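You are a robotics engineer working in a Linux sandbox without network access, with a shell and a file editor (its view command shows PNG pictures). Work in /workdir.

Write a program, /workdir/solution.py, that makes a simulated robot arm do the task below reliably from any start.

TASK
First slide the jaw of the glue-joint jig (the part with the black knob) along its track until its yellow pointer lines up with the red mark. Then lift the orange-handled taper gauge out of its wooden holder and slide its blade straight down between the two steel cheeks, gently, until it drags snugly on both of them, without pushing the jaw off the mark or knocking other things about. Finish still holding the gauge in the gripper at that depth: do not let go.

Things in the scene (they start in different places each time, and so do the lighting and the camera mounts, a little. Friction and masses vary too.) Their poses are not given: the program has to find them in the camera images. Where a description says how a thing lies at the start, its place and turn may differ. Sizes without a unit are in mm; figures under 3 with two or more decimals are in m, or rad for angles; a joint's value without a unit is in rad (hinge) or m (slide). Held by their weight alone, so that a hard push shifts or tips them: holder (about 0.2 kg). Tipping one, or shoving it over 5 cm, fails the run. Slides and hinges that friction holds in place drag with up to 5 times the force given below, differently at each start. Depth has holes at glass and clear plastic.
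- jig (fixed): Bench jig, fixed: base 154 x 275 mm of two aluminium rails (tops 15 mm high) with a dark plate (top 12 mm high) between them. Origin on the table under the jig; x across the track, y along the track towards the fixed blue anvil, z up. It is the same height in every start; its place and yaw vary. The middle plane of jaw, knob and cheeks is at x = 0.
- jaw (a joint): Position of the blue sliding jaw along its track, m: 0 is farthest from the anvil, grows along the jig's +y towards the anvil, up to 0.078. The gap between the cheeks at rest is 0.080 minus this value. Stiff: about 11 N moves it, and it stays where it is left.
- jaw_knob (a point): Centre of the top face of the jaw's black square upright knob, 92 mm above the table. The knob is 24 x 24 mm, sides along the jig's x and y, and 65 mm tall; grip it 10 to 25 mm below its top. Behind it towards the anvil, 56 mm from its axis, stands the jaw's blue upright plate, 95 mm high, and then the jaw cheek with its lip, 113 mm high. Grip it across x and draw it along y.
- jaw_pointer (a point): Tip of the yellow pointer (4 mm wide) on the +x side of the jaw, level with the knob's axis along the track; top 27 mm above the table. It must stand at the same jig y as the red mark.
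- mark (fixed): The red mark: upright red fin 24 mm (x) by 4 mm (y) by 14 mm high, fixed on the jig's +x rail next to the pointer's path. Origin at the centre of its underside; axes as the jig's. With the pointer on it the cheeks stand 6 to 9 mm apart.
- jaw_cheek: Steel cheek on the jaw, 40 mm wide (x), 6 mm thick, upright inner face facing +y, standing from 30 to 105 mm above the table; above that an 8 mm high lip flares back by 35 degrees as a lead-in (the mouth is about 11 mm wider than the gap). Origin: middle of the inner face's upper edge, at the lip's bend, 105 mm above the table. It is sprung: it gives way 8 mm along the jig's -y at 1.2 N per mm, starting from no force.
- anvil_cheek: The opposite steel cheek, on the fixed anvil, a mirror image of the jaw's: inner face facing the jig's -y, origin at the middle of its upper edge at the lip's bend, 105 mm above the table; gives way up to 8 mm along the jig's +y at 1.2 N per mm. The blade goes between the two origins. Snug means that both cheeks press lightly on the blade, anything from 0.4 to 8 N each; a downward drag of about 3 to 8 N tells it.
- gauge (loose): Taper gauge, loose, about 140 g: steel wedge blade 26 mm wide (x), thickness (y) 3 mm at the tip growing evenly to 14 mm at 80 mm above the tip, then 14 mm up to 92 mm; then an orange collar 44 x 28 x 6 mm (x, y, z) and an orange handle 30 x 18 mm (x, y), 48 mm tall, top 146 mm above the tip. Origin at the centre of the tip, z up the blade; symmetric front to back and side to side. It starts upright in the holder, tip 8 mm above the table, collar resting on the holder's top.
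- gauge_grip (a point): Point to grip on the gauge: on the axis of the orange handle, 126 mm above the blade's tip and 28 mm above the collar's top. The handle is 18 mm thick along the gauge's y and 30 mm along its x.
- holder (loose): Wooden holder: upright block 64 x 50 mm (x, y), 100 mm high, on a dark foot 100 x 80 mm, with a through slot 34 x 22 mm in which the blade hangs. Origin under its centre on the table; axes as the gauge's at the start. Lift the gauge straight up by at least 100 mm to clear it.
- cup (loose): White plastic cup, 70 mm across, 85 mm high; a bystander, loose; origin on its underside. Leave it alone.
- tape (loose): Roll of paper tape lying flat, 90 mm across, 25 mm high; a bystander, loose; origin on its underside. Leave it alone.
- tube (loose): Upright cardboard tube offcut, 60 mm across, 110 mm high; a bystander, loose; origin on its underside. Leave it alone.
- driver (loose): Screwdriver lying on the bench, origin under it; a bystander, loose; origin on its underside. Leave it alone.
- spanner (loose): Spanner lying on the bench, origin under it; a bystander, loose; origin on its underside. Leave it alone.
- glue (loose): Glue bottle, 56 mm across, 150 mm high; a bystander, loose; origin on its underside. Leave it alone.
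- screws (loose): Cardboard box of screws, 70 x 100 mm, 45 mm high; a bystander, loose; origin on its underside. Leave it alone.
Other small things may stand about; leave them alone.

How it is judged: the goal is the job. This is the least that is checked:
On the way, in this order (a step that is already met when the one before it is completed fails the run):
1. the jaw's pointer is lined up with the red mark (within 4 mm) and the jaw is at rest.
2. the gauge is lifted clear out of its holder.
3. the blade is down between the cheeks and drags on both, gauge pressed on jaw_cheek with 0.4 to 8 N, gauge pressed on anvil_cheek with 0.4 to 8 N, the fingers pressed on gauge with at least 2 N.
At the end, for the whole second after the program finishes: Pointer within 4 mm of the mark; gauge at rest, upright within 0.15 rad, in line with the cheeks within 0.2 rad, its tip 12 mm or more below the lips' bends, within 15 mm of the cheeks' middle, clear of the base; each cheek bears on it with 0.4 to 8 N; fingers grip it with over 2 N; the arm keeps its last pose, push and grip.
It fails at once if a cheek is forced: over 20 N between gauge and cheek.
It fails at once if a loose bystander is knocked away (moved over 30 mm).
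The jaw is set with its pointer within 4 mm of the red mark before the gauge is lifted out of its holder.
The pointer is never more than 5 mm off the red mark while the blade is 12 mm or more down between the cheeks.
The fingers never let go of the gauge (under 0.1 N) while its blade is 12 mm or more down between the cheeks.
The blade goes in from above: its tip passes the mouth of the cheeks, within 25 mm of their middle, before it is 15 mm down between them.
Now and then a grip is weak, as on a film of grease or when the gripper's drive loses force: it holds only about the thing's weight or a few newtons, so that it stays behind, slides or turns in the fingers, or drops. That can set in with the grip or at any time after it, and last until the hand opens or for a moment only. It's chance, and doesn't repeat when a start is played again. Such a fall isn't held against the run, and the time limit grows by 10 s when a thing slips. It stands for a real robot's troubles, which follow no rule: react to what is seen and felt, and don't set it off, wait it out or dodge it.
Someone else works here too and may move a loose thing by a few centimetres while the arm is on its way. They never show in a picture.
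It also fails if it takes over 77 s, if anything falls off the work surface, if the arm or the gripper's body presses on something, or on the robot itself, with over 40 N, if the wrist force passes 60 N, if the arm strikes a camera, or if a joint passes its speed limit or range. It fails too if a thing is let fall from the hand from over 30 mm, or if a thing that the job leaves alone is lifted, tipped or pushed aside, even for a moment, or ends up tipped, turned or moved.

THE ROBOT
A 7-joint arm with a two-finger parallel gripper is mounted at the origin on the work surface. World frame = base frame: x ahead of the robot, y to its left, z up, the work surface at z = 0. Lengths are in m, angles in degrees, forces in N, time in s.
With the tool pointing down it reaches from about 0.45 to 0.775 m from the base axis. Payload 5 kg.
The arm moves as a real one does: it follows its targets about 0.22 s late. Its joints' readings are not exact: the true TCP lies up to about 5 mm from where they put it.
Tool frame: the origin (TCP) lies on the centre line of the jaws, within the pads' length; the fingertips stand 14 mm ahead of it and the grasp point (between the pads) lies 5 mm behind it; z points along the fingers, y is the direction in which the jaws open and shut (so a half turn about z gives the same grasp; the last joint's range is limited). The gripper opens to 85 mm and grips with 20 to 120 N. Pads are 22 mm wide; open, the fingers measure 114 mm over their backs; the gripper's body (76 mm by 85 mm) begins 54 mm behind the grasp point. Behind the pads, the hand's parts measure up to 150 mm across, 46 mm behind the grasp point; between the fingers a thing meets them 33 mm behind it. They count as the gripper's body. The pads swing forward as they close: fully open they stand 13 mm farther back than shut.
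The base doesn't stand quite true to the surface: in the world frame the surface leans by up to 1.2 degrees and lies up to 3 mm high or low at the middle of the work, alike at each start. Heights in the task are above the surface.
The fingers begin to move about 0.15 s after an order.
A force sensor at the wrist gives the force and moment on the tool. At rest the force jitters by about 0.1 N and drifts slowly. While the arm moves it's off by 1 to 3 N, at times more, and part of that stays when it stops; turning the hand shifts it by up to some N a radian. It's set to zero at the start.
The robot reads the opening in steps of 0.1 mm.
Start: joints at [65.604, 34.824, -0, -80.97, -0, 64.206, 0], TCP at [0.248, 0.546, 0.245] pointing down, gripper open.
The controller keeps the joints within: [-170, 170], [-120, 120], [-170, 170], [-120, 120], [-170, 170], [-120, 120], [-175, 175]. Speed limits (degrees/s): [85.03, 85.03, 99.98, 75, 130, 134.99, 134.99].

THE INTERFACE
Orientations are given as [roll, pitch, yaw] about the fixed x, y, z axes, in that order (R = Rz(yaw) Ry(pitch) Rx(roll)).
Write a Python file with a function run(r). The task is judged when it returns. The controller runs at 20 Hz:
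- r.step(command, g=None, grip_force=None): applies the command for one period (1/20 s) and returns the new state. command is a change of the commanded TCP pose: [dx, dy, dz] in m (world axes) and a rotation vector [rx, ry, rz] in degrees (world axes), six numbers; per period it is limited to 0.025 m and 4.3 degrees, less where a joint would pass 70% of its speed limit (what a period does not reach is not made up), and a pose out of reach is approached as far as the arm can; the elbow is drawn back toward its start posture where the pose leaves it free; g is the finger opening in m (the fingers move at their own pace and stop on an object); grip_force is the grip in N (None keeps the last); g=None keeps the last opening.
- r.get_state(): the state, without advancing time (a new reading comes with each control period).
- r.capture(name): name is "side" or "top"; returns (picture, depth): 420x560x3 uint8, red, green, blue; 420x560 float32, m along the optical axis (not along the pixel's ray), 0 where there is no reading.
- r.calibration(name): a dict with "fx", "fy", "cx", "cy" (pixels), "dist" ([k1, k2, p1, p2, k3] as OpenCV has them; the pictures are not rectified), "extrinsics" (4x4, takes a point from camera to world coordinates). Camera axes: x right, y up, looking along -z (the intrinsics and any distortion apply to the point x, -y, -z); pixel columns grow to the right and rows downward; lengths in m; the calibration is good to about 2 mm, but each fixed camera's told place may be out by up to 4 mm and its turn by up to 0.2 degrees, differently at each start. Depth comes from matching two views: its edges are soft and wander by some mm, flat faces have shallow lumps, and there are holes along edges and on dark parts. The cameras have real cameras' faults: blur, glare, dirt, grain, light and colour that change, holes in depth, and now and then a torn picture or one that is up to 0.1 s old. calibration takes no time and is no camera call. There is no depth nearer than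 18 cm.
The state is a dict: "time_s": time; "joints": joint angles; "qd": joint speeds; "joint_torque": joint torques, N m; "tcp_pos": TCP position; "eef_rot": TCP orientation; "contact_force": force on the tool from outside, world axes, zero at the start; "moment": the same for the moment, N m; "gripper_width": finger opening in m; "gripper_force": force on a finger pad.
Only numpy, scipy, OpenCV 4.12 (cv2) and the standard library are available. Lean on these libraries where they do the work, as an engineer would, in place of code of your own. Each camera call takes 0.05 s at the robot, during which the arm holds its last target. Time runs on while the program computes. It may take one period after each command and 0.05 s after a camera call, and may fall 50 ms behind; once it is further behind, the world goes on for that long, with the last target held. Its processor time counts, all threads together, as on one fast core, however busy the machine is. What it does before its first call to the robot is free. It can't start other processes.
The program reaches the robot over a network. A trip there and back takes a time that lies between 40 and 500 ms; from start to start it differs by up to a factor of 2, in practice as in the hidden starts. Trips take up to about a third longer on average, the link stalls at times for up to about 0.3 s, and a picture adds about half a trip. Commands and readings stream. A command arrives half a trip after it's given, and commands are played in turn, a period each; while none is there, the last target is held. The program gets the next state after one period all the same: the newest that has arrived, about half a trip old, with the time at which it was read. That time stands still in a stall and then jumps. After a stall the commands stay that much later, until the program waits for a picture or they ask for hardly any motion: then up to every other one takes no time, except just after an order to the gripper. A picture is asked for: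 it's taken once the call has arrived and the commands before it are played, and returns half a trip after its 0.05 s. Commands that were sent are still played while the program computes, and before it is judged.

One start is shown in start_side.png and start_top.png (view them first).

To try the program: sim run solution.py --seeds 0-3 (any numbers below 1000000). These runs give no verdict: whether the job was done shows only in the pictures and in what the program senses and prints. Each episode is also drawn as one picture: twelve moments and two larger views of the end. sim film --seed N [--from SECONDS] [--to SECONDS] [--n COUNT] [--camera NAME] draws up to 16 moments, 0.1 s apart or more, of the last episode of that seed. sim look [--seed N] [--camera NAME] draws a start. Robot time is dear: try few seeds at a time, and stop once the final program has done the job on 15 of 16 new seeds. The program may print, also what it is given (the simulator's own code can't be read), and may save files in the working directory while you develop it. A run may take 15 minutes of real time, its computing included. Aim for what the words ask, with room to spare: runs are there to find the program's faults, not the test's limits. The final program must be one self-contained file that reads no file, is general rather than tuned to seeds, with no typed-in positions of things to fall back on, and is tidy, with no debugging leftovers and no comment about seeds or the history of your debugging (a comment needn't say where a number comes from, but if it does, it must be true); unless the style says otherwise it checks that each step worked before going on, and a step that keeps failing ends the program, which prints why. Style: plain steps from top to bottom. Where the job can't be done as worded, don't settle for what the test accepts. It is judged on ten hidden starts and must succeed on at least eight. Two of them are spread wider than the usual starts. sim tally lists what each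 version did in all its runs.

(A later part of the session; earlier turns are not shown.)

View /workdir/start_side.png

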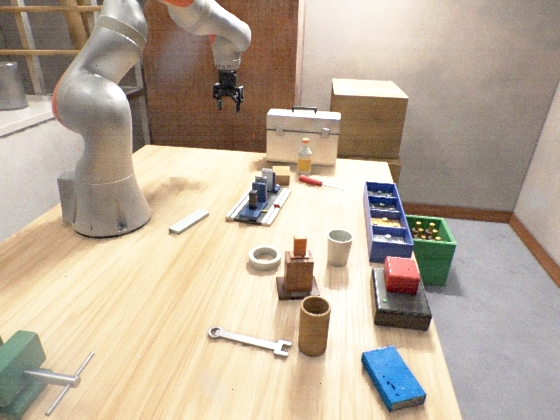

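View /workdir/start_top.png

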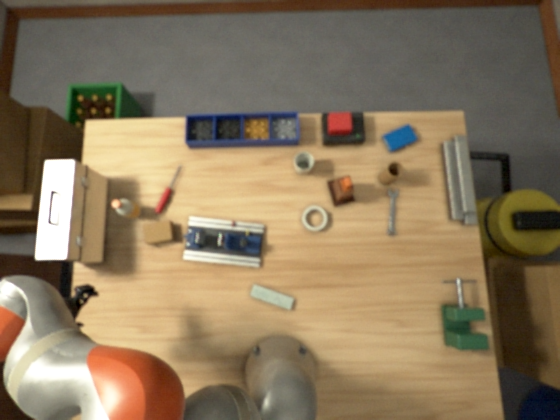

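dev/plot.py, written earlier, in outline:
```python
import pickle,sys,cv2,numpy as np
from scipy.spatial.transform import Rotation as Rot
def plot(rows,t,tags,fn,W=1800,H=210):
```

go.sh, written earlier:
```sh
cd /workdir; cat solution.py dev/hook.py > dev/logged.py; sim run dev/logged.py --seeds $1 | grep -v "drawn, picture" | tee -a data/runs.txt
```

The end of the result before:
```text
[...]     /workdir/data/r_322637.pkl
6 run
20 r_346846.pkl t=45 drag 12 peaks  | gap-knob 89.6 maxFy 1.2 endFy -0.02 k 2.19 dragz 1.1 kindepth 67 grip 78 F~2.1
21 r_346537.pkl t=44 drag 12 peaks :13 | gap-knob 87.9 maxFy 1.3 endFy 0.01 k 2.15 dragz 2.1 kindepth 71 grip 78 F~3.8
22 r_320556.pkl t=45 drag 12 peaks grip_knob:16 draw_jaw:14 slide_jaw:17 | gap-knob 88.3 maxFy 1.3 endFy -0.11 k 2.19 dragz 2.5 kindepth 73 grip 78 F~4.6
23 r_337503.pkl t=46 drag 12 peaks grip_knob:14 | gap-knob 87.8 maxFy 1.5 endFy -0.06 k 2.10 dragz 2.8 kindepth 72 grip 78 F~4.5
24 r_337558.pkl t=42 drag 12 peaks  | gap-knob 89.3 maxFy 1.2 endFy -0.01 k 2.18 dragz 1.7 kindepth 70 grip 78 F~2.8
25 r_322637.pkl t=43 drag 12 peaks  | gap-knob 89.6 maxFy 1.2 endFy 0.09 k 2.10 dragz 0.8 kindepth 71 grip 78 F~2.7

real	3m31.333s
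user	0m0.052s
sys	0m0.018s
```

```bash
cd /workdir; sim run solution.py --seeds 100-107 | tee data/final1.txt
```

```text
seed 100: ran (51.91 s, 0.51 s of it while the program computed)
  peaks (forces smoothed over 0.04 s; joint_speed as a share of its limit): {'wrist_N': 12.97, 'joint_speed': 0.4}
  printed:
    The pointer is 0.5 mm from the mark.
    The grip on the gauge did not hold; taking it again.
    The blade is snug on both cheeks: 74 mm down, drag 2.5 N, side stiffness 2.1 N/mm, grip 78 N.
seed 101: ran (55.05 s, 0.35 s of it while the program computed)
  peaks (forces smoothed over 0.04 s; joint_speed as a share of its limit): {'wrist_N': 15.24, 'joint_speed': 0.33}
  printed:
    The pointer is 0.2 mm from the mark.
    The grip on the gauge did not hold; taking it again.
    The blade is snug on both cheeks: 74 mm down, drag 2.7 N, side stiffness 2.2 N/mm, grip 78 N.
seed 102: ran (44.63 s, 0.28 s of it while the program computed)
  peaks (forces smoothed over 0.04 s; joint_speed as a share of its limit): {'wrist_N': 15.05, 'joint_speed': 0.41}
  printed:
    The pointer is 0.2 mm from the mark.
    The blade is snug on both cheeks: 74 mm down, drag 2.0 N, side stiffness 2.1 N/mm, grip 78 N.
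seed 103: ran (46.21 s, 0.63 s of it while the program computed)
  peaks (forces smoothed over 0.04 s; joint_speed as a share of its limit): {'wrist_N': 15.47, 'joint_speed': 0.54}
  printed:
    The pointer is 1.2 mm from the mark.
    The blade is snug on both cheeks: 74 mm down, drag 1.2 N, side stiffness 2.2 N/mm, grip 78 N.
seed 104: ran (50.8 s, 0.36 s of it while the program computed)
  peaks (forces smoothed over 0.04 s; joint_speed as a share of its limit): {'wrist_N': 12.29, 'joint_speed': 0.42}
  printed:
    The pointer is 0.0 mm from the mark.
    The grip on the gauge did not hold; taking it again.
    The blade is snug on both cheeks: 74 mm down, drag 1.7 N, side stiffness 2.1 N/mm, grip 78 N.
seed 105: ran (46.1 s, 0.32 s of it while the program computed)
  peaks (forces smoothed over 0.04 s; joint_speed as a share of its limit): {'wrist_N': 28.21, 'joint_speed': 0.39}
  printed:
    The pointer is 0.2 mm from the mark.
    The blade is snug on both cheeks: 74 mm down, drag 1.4 N, side stiffness 2.0 N/mm, grip 78 N.
seed 106: ran (48.31 s, 0.45 s of it while the program computed)
  peaks (forces smoothed over 0.04 s; joint_speed as a share of its limit): {'wrist_N': 18.58, 'joint_speed': 0.54}
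  printed:
    The pointer is 0.8 mm from the mark.
    The blade is snug on both cheeks: 74 mm down, drag 1.4 N, side stiffness 2.1 N/mm, grip 78 N.
seed 107: ran (54.83 s, 0.65 s of it while the program computed)
  peaks (forces smoothed over 0.04 s; joint_speed as a share of its limit): {'wrist_N': 16.44, 'joint_speed': 0.56}
  printed:
    The pointer is 1.0 mm from the mark.
    The grip on the gauge did not hold; taking it again.
    The blade is snug on both cheeks: 74 mm down, drag 1.7 N, side stiffness 2.2 N/mm, grip 78 N.
seed 100 drawn, picture: /workdir/pics/film_39_100.png
seed 101 drawn, picture: /workdir/pics/film_39_101.png
seed 102 drawn, picture: /workdir/pics/film_39_102.png
seed 103 drawn, picture: /workdir/pics/film_39_103.png
seed 104 drawn, picture: /workdir/pics/film_39_104.png
seed 105 drawn, picture: /workdir/pics/film_39_105.png
seed 106 drawn, picture: /workdir/pics/film_39_106.png
seed 107 drawn, picture: /workdir/pics/film_39_107.png
8 run
```

```bash
cd /workdir; python3 - <<'E'
import cv2,numpy as np
ims=[cv2.imread(f'pics/film_39_{s}.png')[675:,600:] for s in range(100,108)]
ims=[cv2.resize(i[90:390,160:480],(480,450)) for i in ims]
cv2.imwrite('pics/ends.png',np.vstack([np.hstack(ims[:4]),np.hstack(ims[4:])]))
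E
sim film --seed 101 --from 26 --to 38 --n 16 --camera side; bash dev/go.sh 104-105 | cut -c1-500; python3 dev/summ.py 2
```

View /workdir/pics/ends.png

```text
picture: /workdir/pics/part_0_101.png
seed 104: ran (50.95 s, 0.31 s of it while the program computed)
  peaks (forces smoothed over 0.04 s; joint_speed as a share of its limit): {'wrist_N': 12.32, 'joint_speed': 0.42}
  printed:
    [1.0 find_jig [574.5  32.3 -10.7]] [1.0 find_pointer [-78.8  10. ]] [1.5 find_holder [ 475.  -298.2    4. ]] [8.7 touch_knob -81.68144125090579] [18.1 draw_jaw [55.  0.]] [18.4 slide_jaw 6.1852491795788636] [22.0 find_pointer [-23.8   6.8]] [22.0 pointer_error 0.25] The pointer is 0.2 mm from the mark.
    [22.4 find_holder [ 475.1 -298.2  183.9]] [27.1 lift_gauge False] The grip on the gauge did not hold; taking it again.
    [29.5 find_holder [ 474.9 -297.9    4.1]] [34.9 lift_gauge True] [38.0 find_tip_height 153.58422088623047] [38.0 find_held_gauge [ -6.  153.6   1.2]] [38.0 revised_drop 127.36335894460927] [39.0 line_up_gauge 127.36335894460927] [43.7 lower_blade True] [44.1 find_tip_height 61.0] [44.1 revised_drop 127.6094904984777] [46.9 lower_blade True] [49.3 side_stiffness 2.070873843989541] The blade is snug on both cheeks: 74 mm down, drag 1.7 N, side stiffness 2.1 N/mm, grip 78 N.
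    /workdir/data/r_348826.pkl
seed 105: ran (46.89 s, 0.27 s of it while the program computed)
  peaks (forces smoothed over 0.04 s; joint_speed as a share of its limit): {'wrist_N': 31.42, 'joint_speed': 0.39}
  printed:
    [1.1 find_jig [623.7 187.5   0.4]] [1.1 find_pointer [-73.5   6.8]] [1.7 find_holder [ 467.6 -412.7   -6. ]] [7.9 touch_knob -81.44278090353548] [18.3 draw_jaw [47.5  0. ]] [18.6 slide_jaw -2.7283682439979104] [23.4 find_pointer [-26.    7.1]] [23.4 pointer_error 0.25] The pointer is 0.2 mm from the mark.
    [24.0 find_holder [ 467.4 -413.1   -5.6]] [29.4 lift_gauge True] [33.6 find_tip_height 158.26358795166016] [33.6 find_held_gauge [ -6.3 158.3   2.5]] [33.6 revised_drop 122.66672746983267] [34.8 line_up_gauge 122.66672746983267] [39.5 lower_blade True] [39.9 find_tip_height 61.5] [39.9 revised_drop 122.66672746983267] [42.8 lower_blade True] [45.2 side_stiffness 2.039449399566386] The blade is snug on both cheeks: 74 mm down, drag 1.6 N, side stiffness 2.0 N/mm, grip 78 N.
    /workdir/data/r_319812.pkl
2 run
104 r_348826.pkl t=49 drag 12 peaks  | gap-knob 88.5 maxFy 1.1 endFy 0.03 k 2.10 dragz 1.6 kindepth 67 grip 78 F~3.2 WEAK 26.6-27.1 lift_gauge
105 r_319812.pkl t=45 drag 12 peaks grip_knob:32 | gap-knob 89.6 maxFy 1.2 endFy 0.03 k 2.10 dragz 1.4 kindepth 73 grip 78 F~2.8
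```

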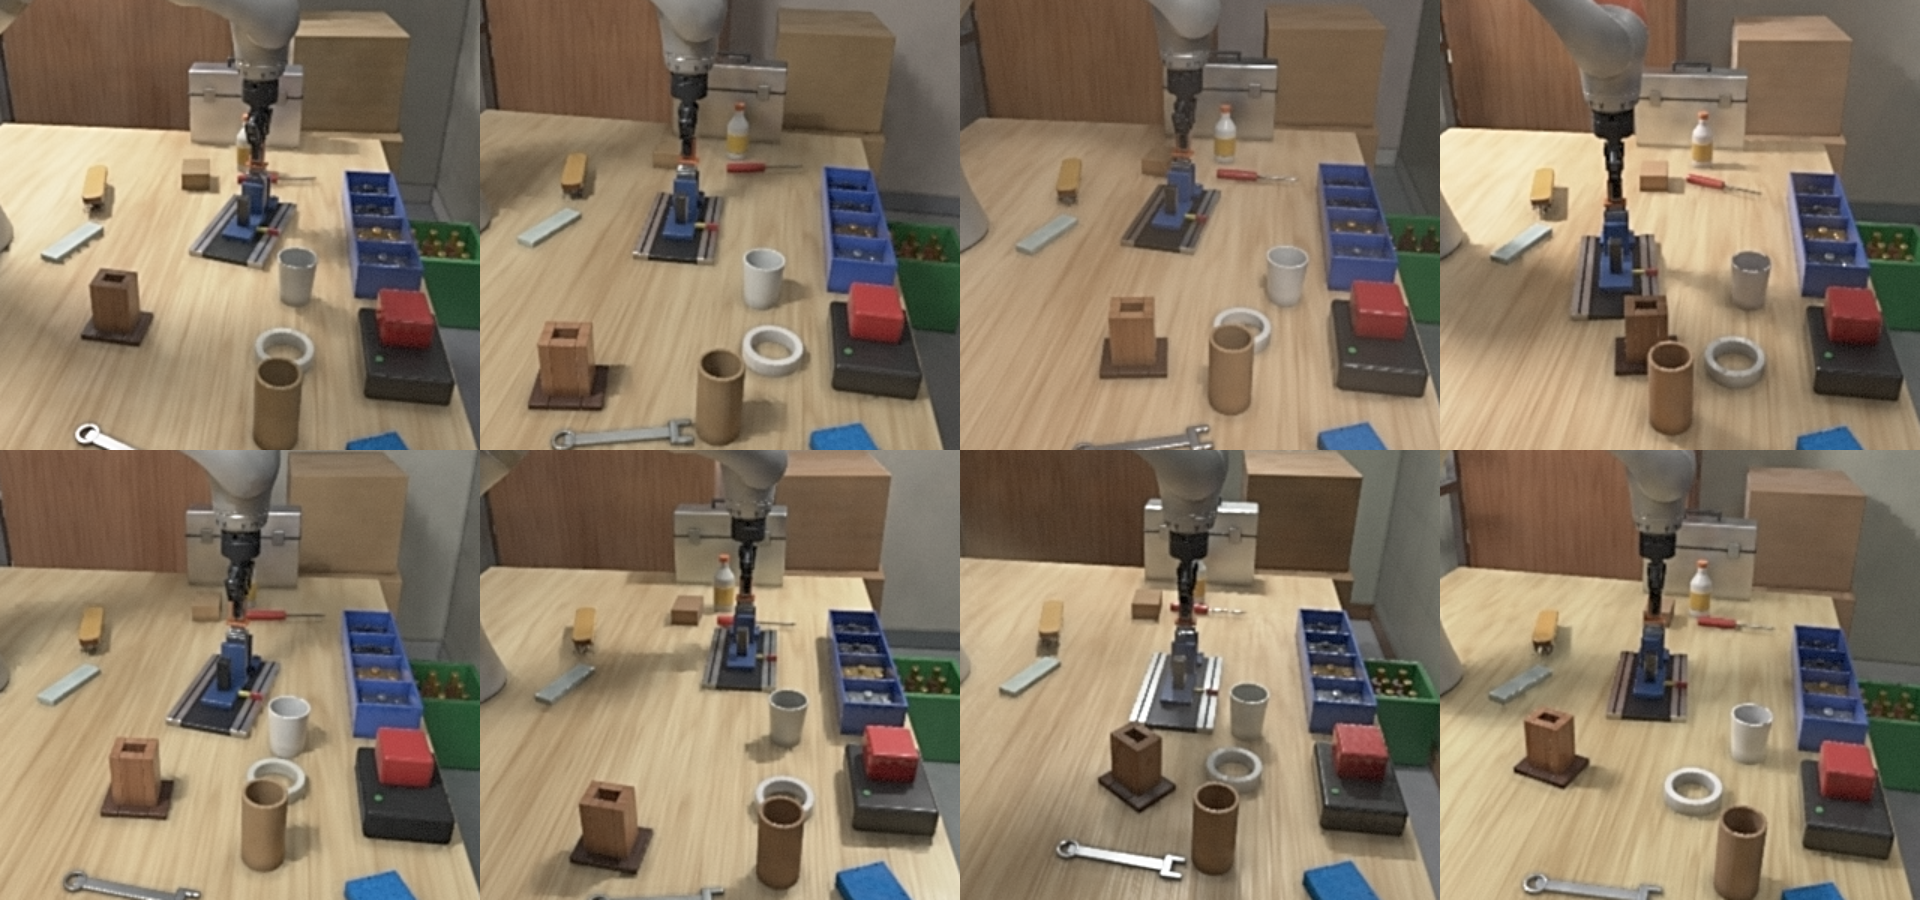

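```bash
cd /workdir/dev; python3 -c "
from plot import *
np.set_printoptions(precision=2,suppress=True)
D,S=load('../data/r_348826.pkl',25.7,27.3);print(np.c_[D['time_s'],D['gripper_force'],D['gripper_width']*1e3,D['f'],D['pos'][:,2]])
D,S=load('../data/r_348826.pkl',32.9,33.9);print(np.c_[D['time_s'],D['gripper_force'],D['gripper_width']*1e3,D['f'],D['pos'][:,2]])
D,S=load('../data/r_319812.pkl',11.5,14);k=np.linalg.norm(D['f'],axis=1).argmax();print(np.c_[D['time_s'],D['gripper_force'],D['gripper_width']*1e3,D['f']][max(k-14,0):k+4])"
```

View /workdir/pics/part_0_101.png

```text
[[ 25.7    0.12  20.45   0.1   -0.39   0.28 129.01]
 [ 25.74   0.    18.88   0.04  -0.31   0.19 129.02]
 [ 25.8   20.26  17.79   0.04  -0.1    1.72 129.05]
 [ 25.84  20.28  17.79   0.02  -0.32   1.69 129.05]
 [ 25.89  20.28  17.79   0.01  -0.3    1.77 129.05]
 [ 25.95  20.28  17.79  -0.04  -0.13   1.54 129.05]
 [ 26.    20.22  17.79   0.18  -0.54   1.6  129.05]
 [ 26.04  20.23  17.79   0.    -0.42   1.5  129.05]
 [ 26.09  20.24  17.79   0.01  -0.32   1.63 129.05]
 [ 26.14  20.24  17.79  -0.11  -0.45   1.55 129.05]
 [ 26.19  20.24  17.79  -0.01  -0.5    1.76 129.05]
 [ 26.24  20.24  17.79  -0.02  -0.36   1.6  129.05]
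 [ 26.3   20.25  17.79  -0.01  -0.25   1.68 129.05]
 [ 26.34  20.25  17.79   0.11  -0.13   1.65 129.06]
 [ 26.39  20.25  17.79   0.26  -0.37   1.68 129.06]
 [ 26.44  20.25  17.79   0.09  -0.47   1.69 129.06]
 [ 26.49  20.26  17.79  -0.1   -0.45   1.73 129.06]
 [ 26.55  20.26  17.79  -0.08  -0.26   1.75 129.06]
 [ 26.59  20.26  17.79   0.07  -0.21   1.93 129.06]
 [ 26.65  20.26  17.79   0.07  -0.4    1.87 129.06]
 [ 26.7   20.26  17.79   0.16  -0.29   1.74 129.06]
 [ 26.74  20.27  17.79   0.01  -0.37   1.8  129.06]
 [ 26.79  20.27  17.79   0.04  -0.45   1.65 129.06]
 [ 26.85  19.02  17.79  -0.03  -0.41   1.67 129.06]
 [ 26.89  18.91  17.79   0.06  -0.3    1.81 129.06]
 [ 26.95  18.88  17.79   0.03  -0.45   1.82 129.06]
 [ 27.    18.88  17.79   0.01  -0.35   1.75 129.06]
 [ 27.04  18.88  17.79   0.1   -0.42   1.91 129.06]
 [ 27.09  18.88  17.79   0.01  -0.44   1.61 129.06]
 [ 27.14  18.88  17.79   0.09  -0.46   1.79 129.06]
 [ 27.19  18.88  17.79   0.11  -0.57   1.68 129.06]
 [ 27.24  18.88  17.79   0.05  -0.47   1.72 129.06]
 [ 27.3   18.88  17.79  -0.02  -0.35   1.73 129.06]]
[[ 32.92  20.34  17.79  -0.41  -0.46   1.1  129.05]
 [ 32.97  20.34  17.79  -0.29  -0.66   1.22 129.04]
 [ 33.02  20.34  17.79  -0.23  -0.74   1.16 129.05]
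 [ 33.08  34.19  17.67  -0.44  -0.56   1.84 129.07]
 [ 33.12  44.51  17.55  -0.62  -0.42   2.44 129.08]
 [ 33.17  55.81  17.42  -0.67  -0.26   3.29 129.1 ]
 [ 33.22  66.97  17.3   -0.96  -0.24   3.7  129.12]
 [ 33.26  78.22  17.18  -1.05  -0.17   4.65 129.14]
 [ 33.33  78.22  17.18  -0.92  -0.07   4.73 129.14]
 [ 33.37  78.22  17.18  -1.12  -0.39   4.81 129.14]
 [ 33.42  78.22  17.18  -1.25  -0.31   4.68 129.14]
 [ 33.48  78.22  17.18  -1.19  -0.46   4.45 129.14]
 [ 33.52  78.22  17.18  -1.33  -0.61   4.75 129.14]
 [ 33.58  78.22  17.18  -1.21  -0.46   4.84 129.14]
 [ 33.62  78.22  17.18  -1.06  -0.29   4.9  129.14]
 [ 33.67  78.22  17.18  -1.13  -0.47   4.61 129.14]
 [ 33.73  77.98  17.18  -0.77  -0.61   2.63 129.16]
 [ 33.77  77.88  17.18  -0.19  -0.39  -1.68 129.24]
 [ 33.83  77.89  17.18  -0.19  -0.12  -1.56 129.81]
 [ 33.87  77.89  17.18  -0.19  -0.06  -1.56 130.76]]
[[ 12.01   0.    31.22  -0.02   0.14   0.04]
 [ 12.06   0.    30.86   0.04   0.18   0.01]
 [ 12.1    0.    30.37   0.11   0.2    0.06]
 [ 12.16   0.    30.01  -0.07   0.11  -0.01]
 [ 12.21   0.29  29.64  -0.7    0.26   0.43]
 [ 12.26   1.23  29.28  -2.54  -0.03   2.35]
 [ 12.31   2.35  28.92  -4.72  -0.07   4.43]
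 [ 12.36   3.5   28.43  -7.09  -0.47   6.36]
 [ 12.41   4.68  28.07  -9.14  -0.36   8.61]
 [ 12.46   5.86  27.71 -11.63  -0.64  10.81]
 [ 12.47   7.73  27.47 -15.89  -0.93  13.66]
 [ 12.47   7.73  27.47 -15.89  -0.93  13.66]
 [ 12.47   7.73  27.47 -15.89  -0.93  13.66]
 [ 12.66  10.65  26.26 -21.19  -1.54  19.54]
 [ 12.7   11.81  25.89 -23.29  -1.63  21.81]
 [ 12.76   0.    30.73   0.17   0.15   0.24]
 [ 12.8    0.    31.22   0.39   0.1   -0.13]
 [ 12.86   0.    31.34   0.25  -0.18  -0.03]]
```

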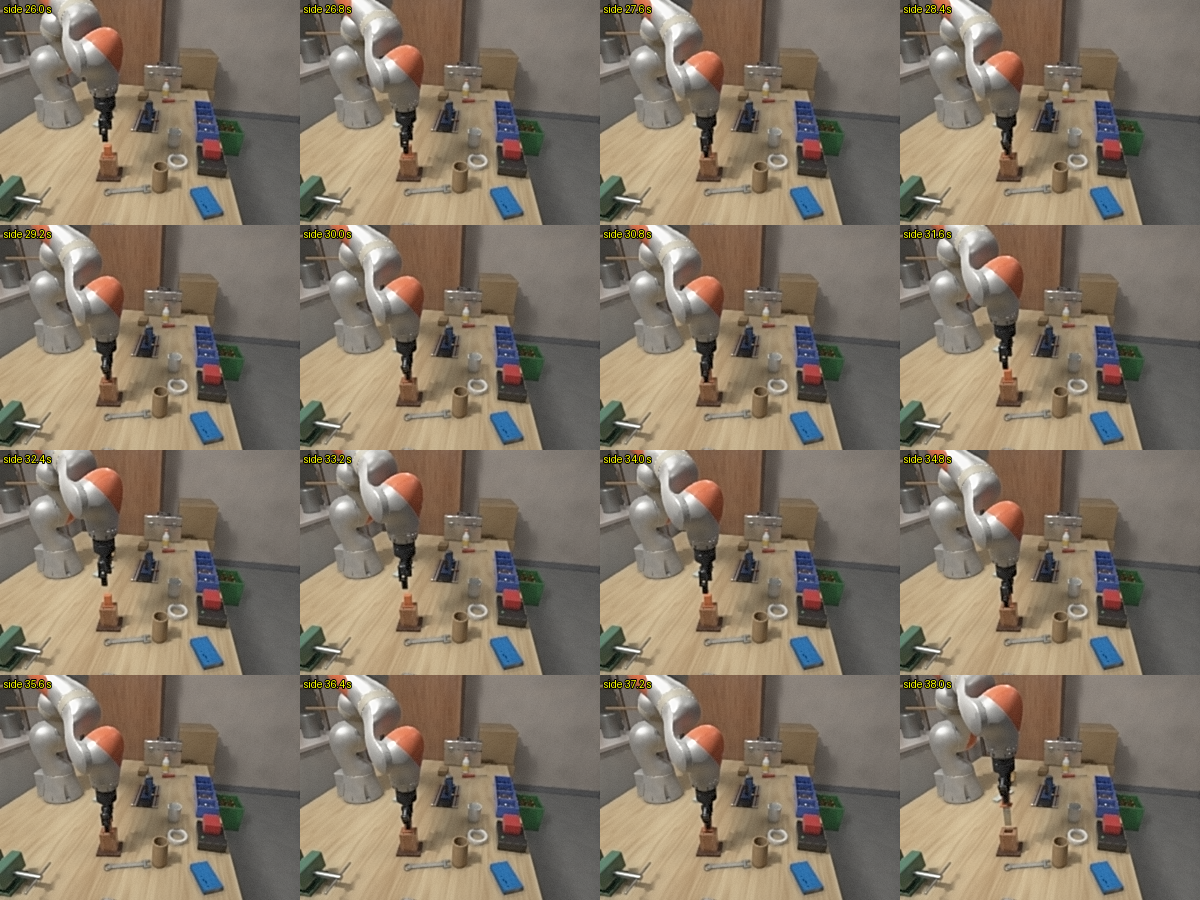

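```bash
cd /workdir; sim run solution.py --seeds 108-115 | tee data/final2.txt | grep -v drawn,; sim tally | tail -8; python3 - <<'E'
import cv2,numpy as np,re
fs=re.findall(r'picture: (\S+)',open('data/final2.txt').read())
ims=[cv2.resize(cv2.imread(f)[675:,600:][90:390,160:480],(480,450)) for f in fs]
cv2.imwrite('pics/ends.png',np.vstack([np.hstack(ims[:4]),np.hstack(ims[4:])]))
E
```

View /workdir/pics/ends.png

```text
seed 108: ran (45.13 s, 0.38 s of it while the program computed)
  peaks (forces smoothed over 0.04 s; joint_speed as a share of its limit): {'wrist_N': 12.29, 'joint_speed': 0.42}
  printed:
    The pointer is 0.5 mm from the mark.
    The blade is snug on both cheeks: 74 mm down, drag 1.2 N, side stiffness 2.1 N/mm, grip 78 N.
seed 109: ran (47.37 s, 0.26 s of it while the program computed)
  peaks (forces smoothed over 0.04 s; joint_speed as a share of its limit): {'wrist_N': 12.64, 'joint_speed': 0.4}
  printed:
    The pointer is 0.2 mm from the mark.
    The blade is snug on both cheeks: 74 mm down, drag 1.9 N, side stiffness 2.2 N/mm, grip 78 N.
seed 110: ran (43.92 s, 0.38 s of it while the program computed)
  peaks (forces smoothed over 0.04 s; joint_speed as a share of its limit): {'wrist_N': 12.3, 'joint_speed': 0.41}
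  printed:
    The pointer is 0.2 mm from the mark.
    The blade is snug on both cheeks: 74 mm down, drag 2.1 N, side stiffness 2.1 N/mm, grip 78 N.
seed 111: ran (46.19 s, 0.33 s of it while the program computed)
  peaks (forces smoothed over 0.04 s; joint_speed as a share of its limit): {'wrist_N': 13.0, 'joint_speed': 0.54}
  printed:
    The pointer is 0.8 mm from the mark.
    The blade is snug on both cheeks: 74 mm down, drag 1.8 N, side stiffness 2.1 N/mm, grip 78 N.
seed 112: ran (45.13 s, 0.41 s of it while the program computed)
  peaks (forces smoothed over 0.04 s; joint_speed as a share of its limit): {'wrist_N': 12.85, 'joint_speed': 0.43}
  printed:
    The pointer is 0.2 mm from the mark.
    The blade is snug on both cheeks: 74 mm down, drag 1.3 N, side stiffness 2.1 N/mm, grip 78 N.
seed 113: ran (47.44 s, 0.38 s of it while the program computed)
  peaks (forces smoothed over 0.04 s; joint_speed as a share of its limit): {'wrist_N': 24.75, 'joint_speed': 0.56}
  printed:
    The pointer is 0.0 mm from the mark.
    The blade is snug on both cheeks: 74 mm down, drag 2.2 N, side stiffness 2.1 N/mm, grip 78 N.
seed 114: ran (45.6 s, 0.33 s of it while the program computed)
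  peaks (forces smoothed over 0.04 s; joint_speed as a share of its limit): {'wrist_N': 12.45, 'joint_speed': 0.54}
  printed:
    The pointer is 0.2 mm from the mark.
    The blade is snug on both cheeks: 74 mm down, drag 1.8 N, side stiffness 2.1 N/mm, grip 78 N.
seed 115: ran (52.43 s, 0.33 s of it while the program computed)
  peaks (forces smoothed over 0.04 s; joint_speed as a share of its limit): {'wrist_N': 12.5, 'joint_speed': 0.56}
  printed:
    The pointer is 0.2 mm from the mark.
    The grip on the gauge did not hold; taking it again.
    The blade is snug on both cheeks: 74 mm down, drag 1.3 N, side stiffness 2.1 N/mm, grip 78 N.
8 run
version 2, dev/exp.py: 2 runs, on seeds 1-2; peak wrist force 43 N, highest fall 0 mm, largest shift of a thing to be left alone 0 mm
version 3, dev/logged.py: 4 runs, on seeds 0-3; peak wrist force 41 N, highest fall 0 mm, largest shift of a thing to be left alone 0 mm
version 4, dev/logged.py: 8 runs, on seeds 4-11; peak wrist force 41 N, highest fall 0 mm, largest shift of a thing to be left alone 0 mm
version 5, dev/f_12.py: 1 runs, on seeds 12; peak wrist force 14 N, highest fall 30 mm, largest shift of a thing to be left alone 0 mm
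version 6, dev/f_13.py: 1 runs, on seeds 13; peak wrist force 59 N, highest fall 13 mm, largest shift of a thing to be left alone 0 mm
version 7, dev/f_14.py: 1 runs, on seeds 14; peak wrist force 13 N, highest fall 0 mm, largest shift of a thing to be left alone 0 mm
version 8, dev/logged.py: 8 runs, on seeds 20-25,104-105; peak wrist force 31 N, highest fall 0 mm, largest shift of a thing to be left alone 0 mm
version 9, solution.py as it stands: 16 runs, on seeds 100-115; peak wrist force 28 N, highest fall 0 mm, largest shift of a thing to be left alone 0 mm
```

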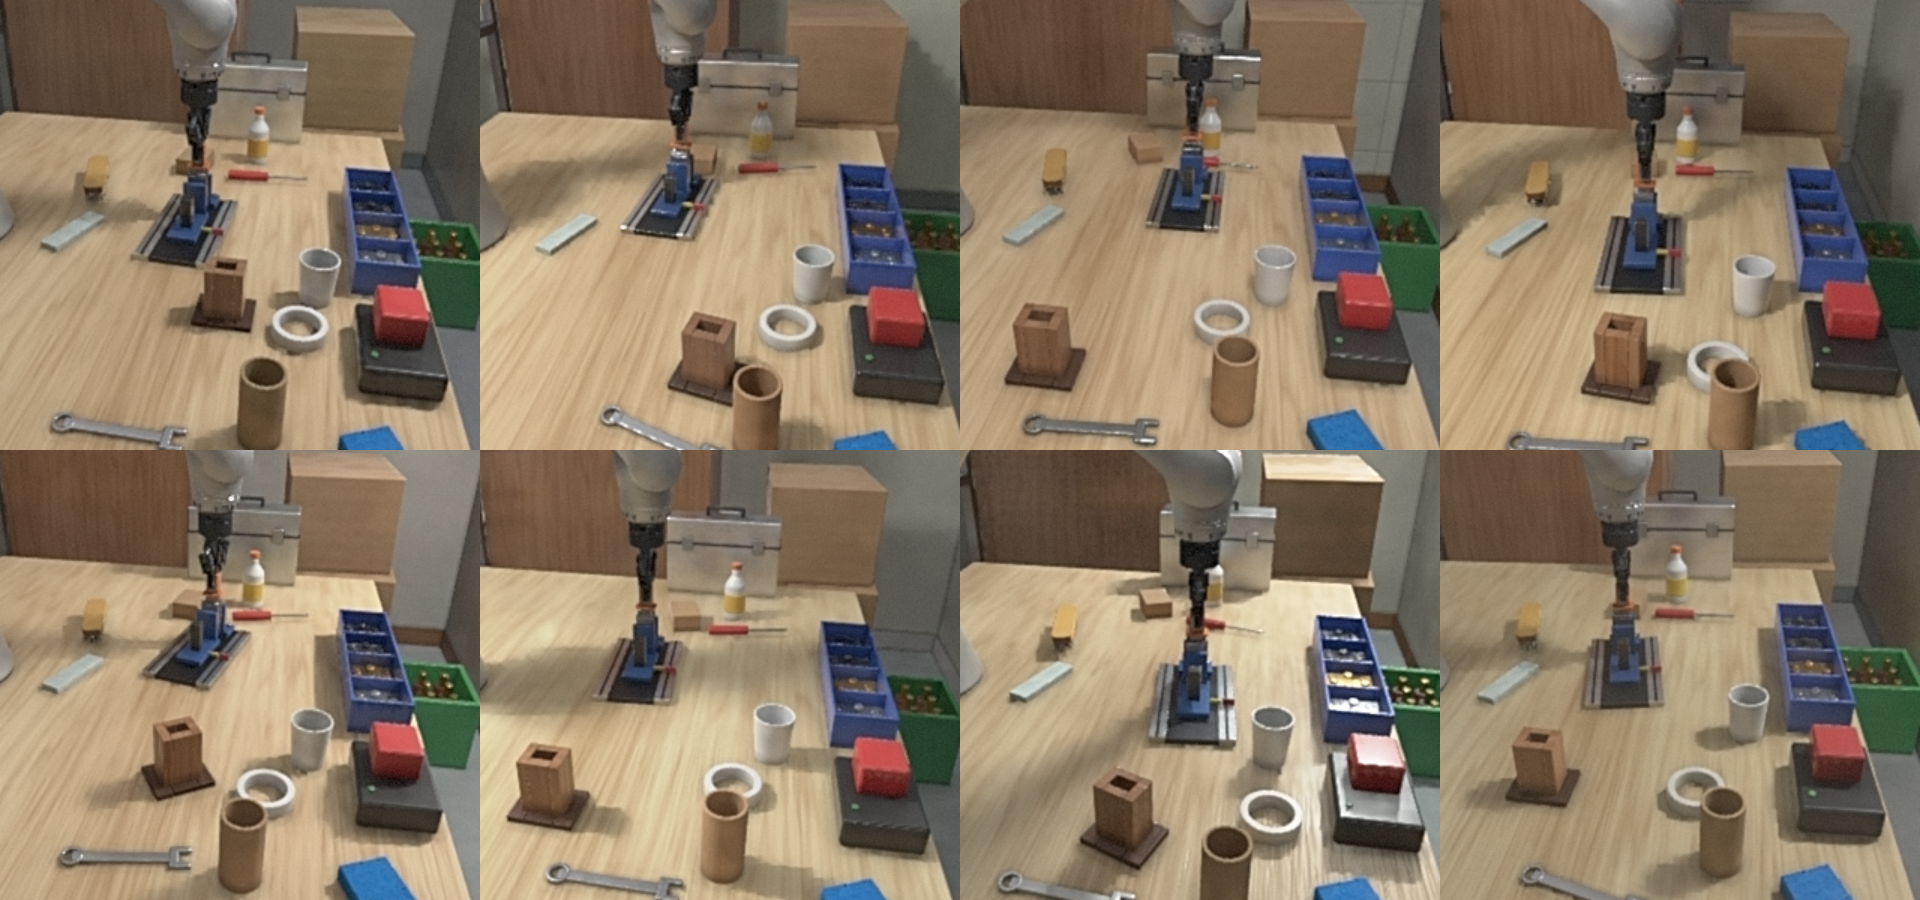

